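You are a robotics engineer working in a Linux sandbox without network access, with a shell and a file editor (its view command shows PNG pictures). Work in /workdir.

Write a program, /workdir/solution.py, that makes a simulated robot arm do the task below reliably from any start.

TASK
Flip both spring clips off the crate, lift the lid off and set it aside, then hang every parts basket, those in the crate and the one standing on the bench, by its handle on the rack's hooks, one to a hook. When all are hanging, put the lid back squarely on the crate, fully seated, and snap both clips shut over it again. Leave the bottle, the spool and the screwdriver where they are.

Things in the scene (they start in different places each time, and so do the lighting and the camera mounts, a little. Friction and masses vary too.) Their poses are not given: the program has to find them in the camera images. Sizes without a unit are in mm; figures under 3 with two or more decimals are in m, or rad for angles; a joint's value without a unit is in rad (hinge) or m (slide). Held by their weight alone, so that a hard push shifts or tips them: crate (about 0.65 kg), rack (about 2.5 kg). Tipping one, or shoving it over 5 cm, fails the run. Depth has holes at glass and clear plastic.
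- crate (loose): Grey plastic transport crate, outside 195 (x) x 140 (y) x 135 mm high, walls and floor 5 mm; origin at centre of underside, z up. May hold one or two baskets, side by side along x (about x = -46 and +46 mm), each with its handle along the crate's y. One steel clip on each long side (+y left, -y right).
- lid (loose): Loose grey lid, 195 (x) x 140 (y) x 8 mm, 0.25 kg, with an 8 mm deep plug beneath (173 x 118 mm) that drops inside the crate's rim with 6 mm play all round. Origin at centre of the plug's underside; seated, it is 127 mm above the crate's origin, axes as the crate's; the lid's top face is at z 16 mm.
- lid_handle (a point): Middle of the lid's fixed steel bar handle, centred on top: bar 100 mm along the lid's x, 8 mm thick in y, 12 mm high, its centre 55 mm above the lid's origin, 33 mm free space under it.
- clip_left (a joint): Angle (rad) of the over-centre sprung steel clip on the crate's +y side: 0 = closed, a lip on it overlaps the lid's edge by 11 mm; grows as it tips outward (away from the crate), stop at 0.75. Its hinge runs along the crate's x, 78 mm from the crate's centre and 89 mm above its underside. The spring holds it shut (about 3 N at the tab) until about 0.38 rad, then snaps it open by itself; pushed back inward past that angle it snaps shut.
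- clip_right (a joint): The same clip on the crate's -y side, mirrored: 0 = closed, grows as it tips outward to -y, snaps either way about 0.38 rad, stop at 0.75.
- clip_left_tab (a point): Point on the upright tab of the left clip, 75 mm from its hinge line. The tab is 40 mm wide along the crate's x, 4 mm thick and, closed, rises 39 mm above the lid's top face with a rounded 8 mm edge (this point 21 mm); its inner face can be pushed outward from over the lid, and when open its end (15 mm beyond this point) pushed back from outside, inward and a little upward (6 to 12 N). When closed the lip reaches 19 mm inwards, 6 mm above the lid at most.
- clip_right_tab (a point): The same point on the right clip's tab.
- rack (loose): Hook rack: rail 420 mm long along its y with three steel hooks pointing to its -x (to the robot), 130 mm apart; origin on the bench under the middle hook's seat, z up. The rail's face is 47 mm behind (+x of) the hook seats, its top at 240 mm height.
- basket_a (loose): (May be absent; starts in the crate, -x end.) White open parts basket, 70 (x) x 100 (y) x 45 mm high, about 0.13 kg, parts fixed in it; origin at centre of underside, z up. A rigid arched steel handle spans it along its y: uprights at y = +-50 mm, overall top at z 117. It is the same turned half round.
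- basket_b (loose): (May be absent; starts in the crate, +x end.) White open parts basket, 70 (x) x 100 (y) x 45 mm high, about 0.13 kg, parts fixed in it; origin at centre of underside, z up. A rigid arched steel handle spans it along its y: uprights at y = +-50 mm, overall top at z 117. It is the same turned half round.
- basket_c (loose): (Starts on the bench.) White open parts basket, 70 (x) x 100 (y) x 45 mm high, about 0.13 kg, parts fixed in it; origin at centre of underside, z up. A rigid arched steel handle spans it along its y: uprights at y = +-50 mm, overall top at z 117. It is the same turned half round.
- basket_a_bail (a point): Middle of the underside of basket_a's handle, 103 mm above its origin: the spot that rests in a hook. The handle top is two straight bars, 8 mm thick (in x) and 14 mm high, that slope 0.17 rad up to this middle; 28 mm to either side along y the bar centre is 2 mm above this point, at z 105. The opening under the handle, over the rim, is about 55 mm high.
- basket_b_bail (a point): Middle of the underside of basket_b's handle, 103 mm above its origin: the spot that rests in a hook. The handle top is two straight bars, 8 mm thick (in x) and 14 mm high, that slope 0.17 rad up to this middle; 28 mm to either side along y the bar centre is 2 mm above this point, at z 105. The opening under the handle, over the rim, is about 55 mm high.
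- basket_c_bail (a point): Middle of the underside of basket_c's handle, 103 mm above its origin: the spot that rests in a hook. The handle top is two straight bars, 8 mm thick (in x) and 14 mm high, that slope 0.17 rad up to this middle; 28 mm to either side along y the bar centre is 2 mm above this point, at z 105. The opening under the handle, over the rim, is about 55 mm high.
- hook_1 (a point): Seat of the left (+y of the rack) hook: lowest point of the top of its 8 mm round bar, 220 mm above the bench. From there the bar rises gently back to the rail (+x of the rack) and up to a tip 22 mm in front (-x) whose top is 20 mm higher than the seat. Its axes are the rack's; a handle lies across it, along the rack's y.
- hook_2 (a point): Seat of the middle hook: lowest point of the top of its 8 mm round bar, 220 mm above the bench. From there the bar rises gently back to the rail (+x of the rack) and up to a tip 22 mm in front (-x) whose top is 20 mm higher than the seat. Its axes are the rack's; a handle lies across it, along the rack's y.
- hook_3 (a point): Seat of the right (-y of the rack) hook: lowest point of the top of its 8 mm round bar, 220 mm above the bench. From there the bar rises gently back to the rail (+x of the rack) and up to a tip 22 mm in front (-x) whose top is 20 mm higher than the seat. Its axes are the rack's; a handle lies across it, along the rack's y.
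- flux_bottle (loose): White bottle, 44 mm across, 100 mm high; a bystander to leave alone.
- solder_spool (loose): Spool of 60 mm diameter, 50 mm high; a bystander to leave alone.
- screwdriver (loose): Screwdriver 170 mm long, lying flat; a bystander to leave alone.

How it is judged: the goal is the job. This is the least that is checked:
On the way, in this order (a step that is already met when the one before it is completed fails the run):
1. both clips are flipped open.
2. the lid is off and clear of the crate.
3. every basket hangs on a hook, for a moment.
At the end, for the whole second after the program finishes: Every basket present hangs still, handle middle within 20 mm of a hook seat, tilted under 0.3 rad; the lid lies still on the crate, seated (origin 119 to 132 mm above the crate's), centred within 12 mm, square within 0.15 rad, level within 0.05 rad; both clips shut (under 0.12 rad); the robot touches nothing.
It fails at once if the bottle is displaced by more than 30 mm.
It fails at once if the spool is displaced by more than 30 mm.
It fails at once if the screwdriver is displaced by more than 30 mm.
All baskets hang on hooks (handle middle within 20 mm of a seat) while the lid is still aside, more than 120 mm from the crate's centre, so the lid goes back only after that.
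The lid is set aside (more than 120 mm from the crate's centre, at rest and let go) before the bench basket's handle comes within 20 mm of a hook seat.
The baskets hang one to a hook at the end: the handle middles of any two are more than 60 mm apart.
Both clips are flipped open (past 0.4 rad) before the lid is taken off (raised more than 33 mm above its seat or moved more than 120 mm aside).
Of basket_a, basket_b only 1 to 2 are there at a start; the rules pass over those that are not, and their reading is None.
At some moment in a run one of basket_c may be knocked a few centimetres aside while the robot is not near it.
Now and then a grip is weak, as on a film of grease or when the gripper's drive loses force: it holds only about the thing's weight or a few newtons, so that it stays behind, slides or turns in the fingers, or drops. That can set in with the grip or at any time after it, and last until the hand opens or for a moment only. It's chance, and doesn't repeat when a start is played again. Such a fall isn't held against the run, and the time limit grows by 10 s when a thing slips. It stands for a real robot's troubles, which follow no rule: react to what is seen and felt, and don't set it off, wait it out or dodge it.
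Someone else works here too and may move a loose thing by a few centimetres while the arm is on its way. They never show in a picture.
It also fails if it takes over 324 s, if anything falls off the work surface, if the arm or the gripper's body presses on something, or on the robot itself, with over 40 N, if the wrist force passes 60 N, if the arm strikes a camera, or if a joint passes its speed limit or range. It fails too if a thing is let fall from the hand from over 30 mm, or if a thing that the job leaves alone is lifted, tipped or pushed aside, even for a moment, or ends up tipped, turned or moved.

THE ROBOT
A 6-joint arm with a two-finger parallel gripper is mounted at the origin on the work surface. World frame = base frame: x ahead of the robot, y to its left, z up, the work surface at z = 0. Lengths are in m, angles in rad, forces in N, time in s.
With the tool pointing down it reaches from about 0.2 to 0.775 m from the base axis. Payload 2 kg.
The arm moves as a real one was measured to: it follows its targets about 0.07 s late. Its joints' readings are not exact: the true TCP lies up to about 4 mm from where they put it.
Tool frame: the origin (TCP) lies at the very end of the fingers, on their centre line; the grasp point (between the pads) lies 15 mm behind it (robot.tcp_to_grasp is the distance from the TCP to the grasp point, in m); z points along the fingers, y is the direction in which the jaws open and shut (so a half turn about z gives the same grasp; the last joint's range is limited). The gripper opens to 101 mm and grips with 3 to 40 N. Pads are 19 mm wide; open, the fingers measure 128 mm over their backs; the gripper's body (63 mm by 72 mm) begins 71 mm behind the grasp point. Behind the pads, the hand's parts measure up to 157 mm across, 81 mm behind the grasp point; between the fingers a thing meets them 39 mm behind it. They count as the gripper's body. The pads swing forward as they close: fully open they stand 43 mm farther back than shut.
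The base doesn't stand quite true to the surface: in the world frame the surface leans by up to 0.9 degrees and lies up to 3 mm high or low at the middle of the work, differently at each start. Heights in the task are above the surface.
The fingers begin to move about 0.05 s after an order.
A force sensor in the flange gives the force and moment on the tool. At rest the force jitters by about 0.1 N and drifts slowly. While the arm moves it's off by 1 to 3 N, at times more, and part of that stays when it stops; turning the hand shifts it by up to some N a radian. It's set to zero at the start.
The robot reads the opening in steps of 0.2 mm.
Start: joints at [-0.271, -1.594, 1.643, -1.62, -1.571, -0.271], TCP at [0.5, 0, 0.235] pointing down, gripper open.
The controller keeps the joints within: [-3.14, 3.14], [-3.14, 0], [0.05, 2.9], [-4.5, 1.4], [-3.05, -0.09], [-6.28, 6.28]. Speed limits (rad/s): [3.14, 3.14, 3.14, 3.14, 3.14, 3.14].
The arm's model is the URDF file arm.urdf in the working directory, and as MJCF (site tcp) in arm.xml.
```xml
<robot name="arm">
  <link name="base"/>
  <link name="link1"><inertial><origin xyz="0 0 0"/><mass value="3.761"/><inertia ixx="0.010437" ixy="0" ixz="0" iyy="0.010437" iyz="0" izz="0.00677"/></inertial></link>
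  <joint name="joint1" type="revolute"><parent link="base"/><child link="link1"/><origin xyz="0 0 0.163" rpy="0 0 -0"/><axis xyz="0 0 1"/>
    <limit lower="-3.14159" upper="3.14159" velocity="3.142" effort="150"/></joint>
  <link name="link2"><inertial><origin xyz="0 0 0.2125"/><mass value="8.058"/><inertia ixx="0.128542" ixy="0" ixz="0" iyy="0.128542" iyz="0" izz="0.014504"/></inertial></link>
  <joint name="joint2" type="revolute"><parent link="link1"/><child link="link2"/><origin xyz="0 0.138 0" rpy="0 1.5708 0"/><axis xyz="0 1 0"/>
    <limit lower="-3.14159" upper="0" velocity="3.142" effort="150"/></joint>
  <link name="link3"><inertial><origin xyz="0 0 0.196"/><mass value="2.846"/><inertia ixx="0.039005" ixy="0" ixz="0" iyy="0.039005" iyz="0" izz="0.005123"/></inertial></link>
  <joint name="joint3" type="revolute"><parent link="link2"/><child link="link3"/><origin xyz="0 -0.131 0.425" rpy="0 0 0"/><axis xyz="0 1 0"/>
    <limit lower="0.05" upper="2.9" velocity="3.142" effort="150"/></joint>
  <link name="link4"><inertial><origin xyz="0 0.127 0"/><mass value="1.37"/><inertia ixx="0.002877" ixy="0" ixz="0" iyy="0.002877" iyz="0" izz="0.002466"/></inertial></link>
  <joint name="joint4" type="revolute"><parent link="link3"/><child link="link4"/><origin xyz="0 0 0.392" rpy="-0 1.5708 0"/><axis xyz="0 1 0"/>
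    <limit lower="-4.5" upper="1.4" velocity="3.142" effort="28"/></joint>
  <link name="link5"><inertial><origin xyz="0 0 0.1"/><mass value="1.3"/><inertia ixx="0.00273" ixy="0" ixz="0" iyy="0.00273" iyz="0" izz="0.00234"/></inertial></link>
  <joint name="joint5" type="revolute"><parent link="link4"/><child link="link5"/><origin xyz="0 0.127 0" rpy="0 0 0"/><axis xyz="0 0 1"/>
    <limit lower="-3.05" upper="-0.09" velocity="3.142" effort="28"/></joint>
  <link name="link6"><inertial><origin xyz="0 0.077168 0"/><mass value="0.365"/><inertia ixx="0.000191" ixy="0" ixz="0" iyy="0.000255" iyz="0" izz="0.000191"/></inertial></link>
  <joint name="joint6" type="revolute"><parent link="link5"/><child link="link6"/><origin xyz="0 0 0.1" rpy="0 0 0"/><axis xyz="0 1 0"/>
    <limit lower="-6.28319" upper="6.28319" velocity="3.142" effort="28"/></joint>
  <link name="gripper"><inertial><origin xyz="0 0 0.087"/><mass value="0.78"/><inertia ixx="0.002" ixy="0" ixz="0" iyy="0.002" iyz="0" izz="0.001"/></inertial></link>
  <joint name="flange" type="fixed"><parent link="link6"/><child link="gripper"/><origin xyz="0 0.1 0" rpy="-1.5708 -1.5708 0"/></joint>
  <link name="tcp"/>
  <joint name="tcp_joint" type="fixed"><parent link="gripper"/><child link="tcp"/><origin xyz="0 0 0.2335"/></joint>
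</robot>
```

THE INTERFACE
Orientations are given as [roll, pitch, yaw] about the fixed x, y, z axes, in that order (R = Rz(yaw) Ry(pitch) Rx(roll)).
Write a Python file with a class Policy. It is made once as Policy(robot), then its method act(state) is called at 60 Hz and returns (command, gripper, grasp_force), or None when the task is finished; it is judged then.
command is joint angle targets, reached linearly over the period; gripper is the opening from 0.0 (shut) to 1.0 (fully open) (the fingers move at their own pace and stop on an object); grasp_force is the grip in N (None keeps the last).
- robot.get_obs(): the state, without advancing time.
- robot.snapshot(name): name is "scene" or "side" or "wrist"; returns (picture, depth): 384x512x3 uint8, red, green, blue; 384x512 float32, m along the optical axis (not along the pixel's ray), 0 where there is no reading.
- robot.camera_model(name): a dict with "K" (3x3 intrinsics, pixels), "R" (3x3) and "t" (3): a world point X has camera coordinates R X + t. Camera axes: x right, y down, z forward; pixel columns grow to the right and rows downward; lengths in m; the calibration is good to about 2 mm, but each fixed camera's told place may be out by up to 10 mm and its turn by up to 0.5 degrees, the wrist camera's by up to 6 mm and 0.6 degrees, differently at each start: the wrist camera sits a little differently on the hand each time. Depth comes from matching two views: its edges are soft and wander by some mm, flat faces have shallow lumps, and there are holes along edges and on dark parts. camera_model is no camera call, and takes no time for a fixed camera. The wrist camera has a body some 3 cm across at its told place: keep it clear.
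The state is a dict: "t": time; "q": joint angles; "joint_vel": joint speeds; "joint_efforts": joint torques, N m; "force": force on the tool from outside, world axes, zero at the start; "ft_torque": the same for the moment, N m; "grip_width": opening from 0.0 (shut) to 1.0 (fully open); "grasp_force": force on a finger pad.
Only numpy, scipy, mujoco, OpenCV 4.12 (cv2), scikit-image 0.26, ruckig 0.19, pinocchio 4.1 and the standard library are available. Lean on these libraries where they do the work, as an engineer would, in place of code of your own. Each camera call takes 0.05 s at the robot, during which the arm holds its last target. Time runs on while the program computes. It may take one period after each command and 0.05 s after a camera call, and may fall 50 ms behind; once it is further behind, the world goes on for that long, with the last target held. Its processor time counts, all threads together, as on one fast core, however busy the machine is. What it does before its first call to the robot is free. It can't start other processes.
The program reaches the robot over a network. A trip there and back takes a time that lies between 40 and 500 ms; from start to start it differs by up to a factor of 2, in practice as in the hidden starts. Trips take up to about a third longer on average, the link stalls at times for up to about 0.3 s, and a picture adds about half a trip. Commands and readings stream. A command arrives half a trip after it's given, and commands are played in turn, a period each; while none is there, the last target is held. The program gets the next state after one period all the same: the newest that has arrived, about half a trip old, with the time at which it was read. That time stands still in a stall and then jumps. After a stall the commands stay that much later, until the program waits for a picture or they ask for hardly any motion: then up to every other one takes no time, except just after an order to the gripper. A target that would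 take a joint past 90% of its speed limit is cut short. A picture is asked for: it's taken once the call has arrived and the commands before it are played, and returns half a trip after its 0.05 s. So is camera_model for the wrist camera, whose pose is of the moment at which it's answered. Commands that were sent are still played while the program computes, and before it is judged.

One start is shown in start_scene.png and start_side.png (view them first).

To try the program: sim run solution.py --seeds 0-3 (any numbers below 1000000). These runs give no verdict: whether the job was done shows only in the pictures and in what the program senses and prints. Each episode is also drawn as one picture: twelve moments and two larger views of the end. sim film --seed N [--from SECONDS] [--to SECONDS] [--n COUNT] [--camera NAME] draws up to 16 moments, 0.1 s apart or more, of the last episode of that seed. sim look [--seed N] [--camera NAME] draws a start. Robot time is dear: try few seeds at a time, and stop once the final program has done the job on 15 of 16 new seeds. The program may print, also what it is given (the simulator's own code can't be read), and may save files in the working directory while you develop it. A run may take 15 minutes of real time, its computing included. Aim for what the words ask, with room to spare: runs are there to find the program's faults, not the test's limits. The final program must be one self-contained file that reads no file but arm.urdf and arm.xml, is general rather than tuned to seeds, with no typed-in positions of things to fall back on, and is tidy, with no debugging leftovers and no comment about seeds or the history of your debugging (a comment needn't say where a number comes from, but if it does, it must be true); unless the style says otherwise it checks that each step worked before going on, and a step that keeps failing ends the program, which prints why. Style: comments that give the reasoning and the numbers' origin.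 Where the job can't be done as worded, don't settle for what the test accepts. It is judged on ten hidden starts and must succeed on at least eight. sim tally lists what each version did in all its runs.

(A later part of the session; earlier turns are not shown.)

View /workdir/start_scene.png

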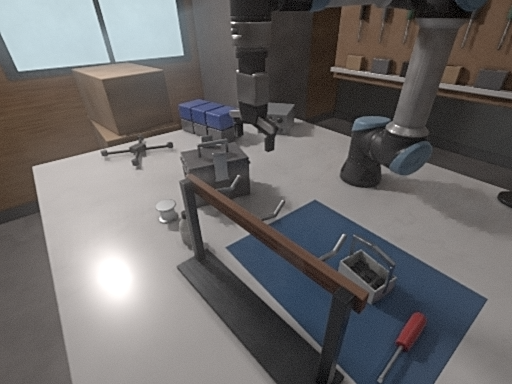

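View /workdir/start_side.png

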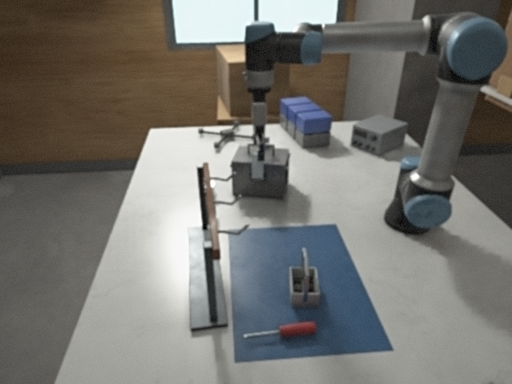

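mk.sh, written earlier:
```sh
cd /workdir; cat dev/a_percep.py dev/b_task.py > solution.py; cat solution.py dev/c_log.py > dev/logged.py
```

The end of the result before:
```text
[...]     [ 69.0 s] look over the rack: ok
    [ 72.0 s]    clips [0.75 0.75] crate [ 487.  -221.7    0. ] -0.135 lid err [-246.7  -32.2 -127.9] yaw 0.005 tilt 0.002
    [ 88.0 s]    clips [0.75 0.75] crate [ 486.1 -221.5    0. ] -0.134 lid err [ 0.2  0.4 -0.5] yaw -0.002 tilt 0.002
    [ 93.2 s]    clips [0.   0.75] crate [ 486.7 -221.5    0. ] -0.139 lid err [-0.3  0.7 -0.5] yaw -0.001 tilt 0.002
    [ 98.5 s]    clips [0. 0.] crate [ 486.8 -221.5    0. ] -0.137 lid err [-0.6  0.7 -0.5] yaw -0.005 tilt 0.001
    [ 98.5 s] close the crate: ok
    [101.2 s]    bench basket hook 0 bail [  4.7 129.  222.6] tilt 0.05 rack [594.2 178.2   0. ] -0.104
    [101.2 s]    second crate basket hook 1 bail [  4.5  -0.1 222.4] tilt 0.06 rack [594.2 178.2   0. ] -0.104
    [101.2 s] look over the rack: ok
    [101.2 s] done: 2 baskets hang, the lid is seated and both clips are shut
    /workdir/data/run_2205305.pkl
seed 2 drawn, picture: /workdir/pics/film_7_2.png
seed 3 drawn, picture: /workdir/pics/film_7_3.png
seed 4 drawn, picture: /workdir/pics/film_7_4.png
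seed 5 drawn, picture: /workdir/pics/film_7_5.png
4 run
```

```bash
cd /workdir; cat > dev/d_inject.py <<'E'

_Logged = Policy
class Policy(_Logged):
    """Test harness: lets go of the load at chosen places."""
    def __init__(s, r):
        super().__init__(r); s.plan=list(PLAN); s.open_for=0
    def inspect_crate(s): return (yield from _Base.inspect_crate(s))
    def act(s, st):
        r=super().act(st)
        if r is None: return r
        if s.held is not None and s.plan and not s.open_for:
            T=s.hand@s.in_hand; c=inv(s.crate)@T; k=inv(s.rack)@T
            env=dict(name=s.held.name,d=norm(c[:2,3]),cx=c[0,3],cy=c[1,3],z=T[2,3],rx=k[0,3],ry=k[1,3],hung=sum(b.hook is not None for b in s.baskets),abs=abs)
            if eval(s.plan[0],env):
                s.say('>>> INJECT '+s.plan.pop(0)); s.open_for=22
        if s.open_for:
            s.open_for-=1; return r[0],.13,r[2]
        return r
E
cat > dev/inj.sh <<'E'
cd /workdir; sh dev/mk.sh; (cat dev/logged.py; echo "PLAN=$2"; cat dev/d_inject.py) > dev/injected.py; sim run dev/injected.py --seeds $1 | grep -v ' hook [0-2] bail'
E
sh dev/inj.sh 6 '["name==\"lid\" and d>.11","\"bench\" in name and rx>-.07 and z>.13","\"crate\" in name and cy>.06","name==\"lid\" and hung>1 and d<.07"]'
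```

```text
seed 6: stopped at 180.38 s: the program stopped with an error, or used up its computing time (180.38 s, 9.35 s of it while the program computed)
  peaks (forces smoothed over 0.04 s; joint_speed as a share of its limit): {'wrist_N': 6.77, 'joint_speed': 0.63}; upsets: ['basket_c knocked at 7.5 s']
  printed:
    Traceback (most recent call last):
      File "/workdir/dev/injected.py", line 1290, in act
        r=super().act(st)
      File "/workdir/dev/injected.py", line 1279, in act
        pickle.dump(dict(shots=s.shots,log=s.log,clutter=s.clutter,ground=s.ground),open(fn,'wb')); print(fn)
        ~~~~~~~~~~~^^^^^^^^^^^^^^^^^^^^^^^^^^^^^^^^^^^^^^^^^^^^^^^^^^^^^^^^^^^^^^^^^^^^^^^^^^^^^^^
    OSError: [Errno 27] File too large
    [  6.9 s] survey: ok
    [ 17.5 s] open the clips: ok
    [ 23.5 s] >>> INJECT name=="lid" and d>.11
    [ 24.3 s] set the lid aside: the lid slipped out of the fingers
    [ 26.3 s] the lid lies awkwardly (tilt 0.89 rad): standing it up
    [ 35.5 s]    load slid 2.4 turned 0.006
    [ 55.6 s] set the lid aside: ok
    [ 56.9 s] look into the crate: ok
    [ 64.5 s]    load slid 1.3 turned 0.058
    [ 68.8 s] >>> INJECT "bench" in name and rx>-.07 and z>.13
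    [ 70.3 s] hang the bench basket: the bench basket slipped out of the fingers
    [ 88.0 s] hang the bench basket: ok
    [ 97.4 s] >>> INJECT "crate" in name and cy>.06
    [ 98.4 s] hang the second crate basket: the second crate basket slipped out of the fingers
    [105.6 s] the second crate basket lies awkwardly (tilt 1.14 rad): standing it up
    [113.3 s]    load slid 0.5 turned 0.024
    [137.0 s] hang the second crate basket: ok
    [139.4 s] look over the rack: ok
    [150.9 s] >>> INJECT name=="lid" and hung>1 and d<.07
    [151.7 s] close the crate: the lid slipped out of the fingers
    [177.4 s] close the crate: ok
    [180.3 s] look over the rack: ok
    [180.3 s] done: 2 baskets hang, the lid is seated and both clips are shut
seed 6 drawn, picture: /workdir/pics/film_8_6.png
1 run
```

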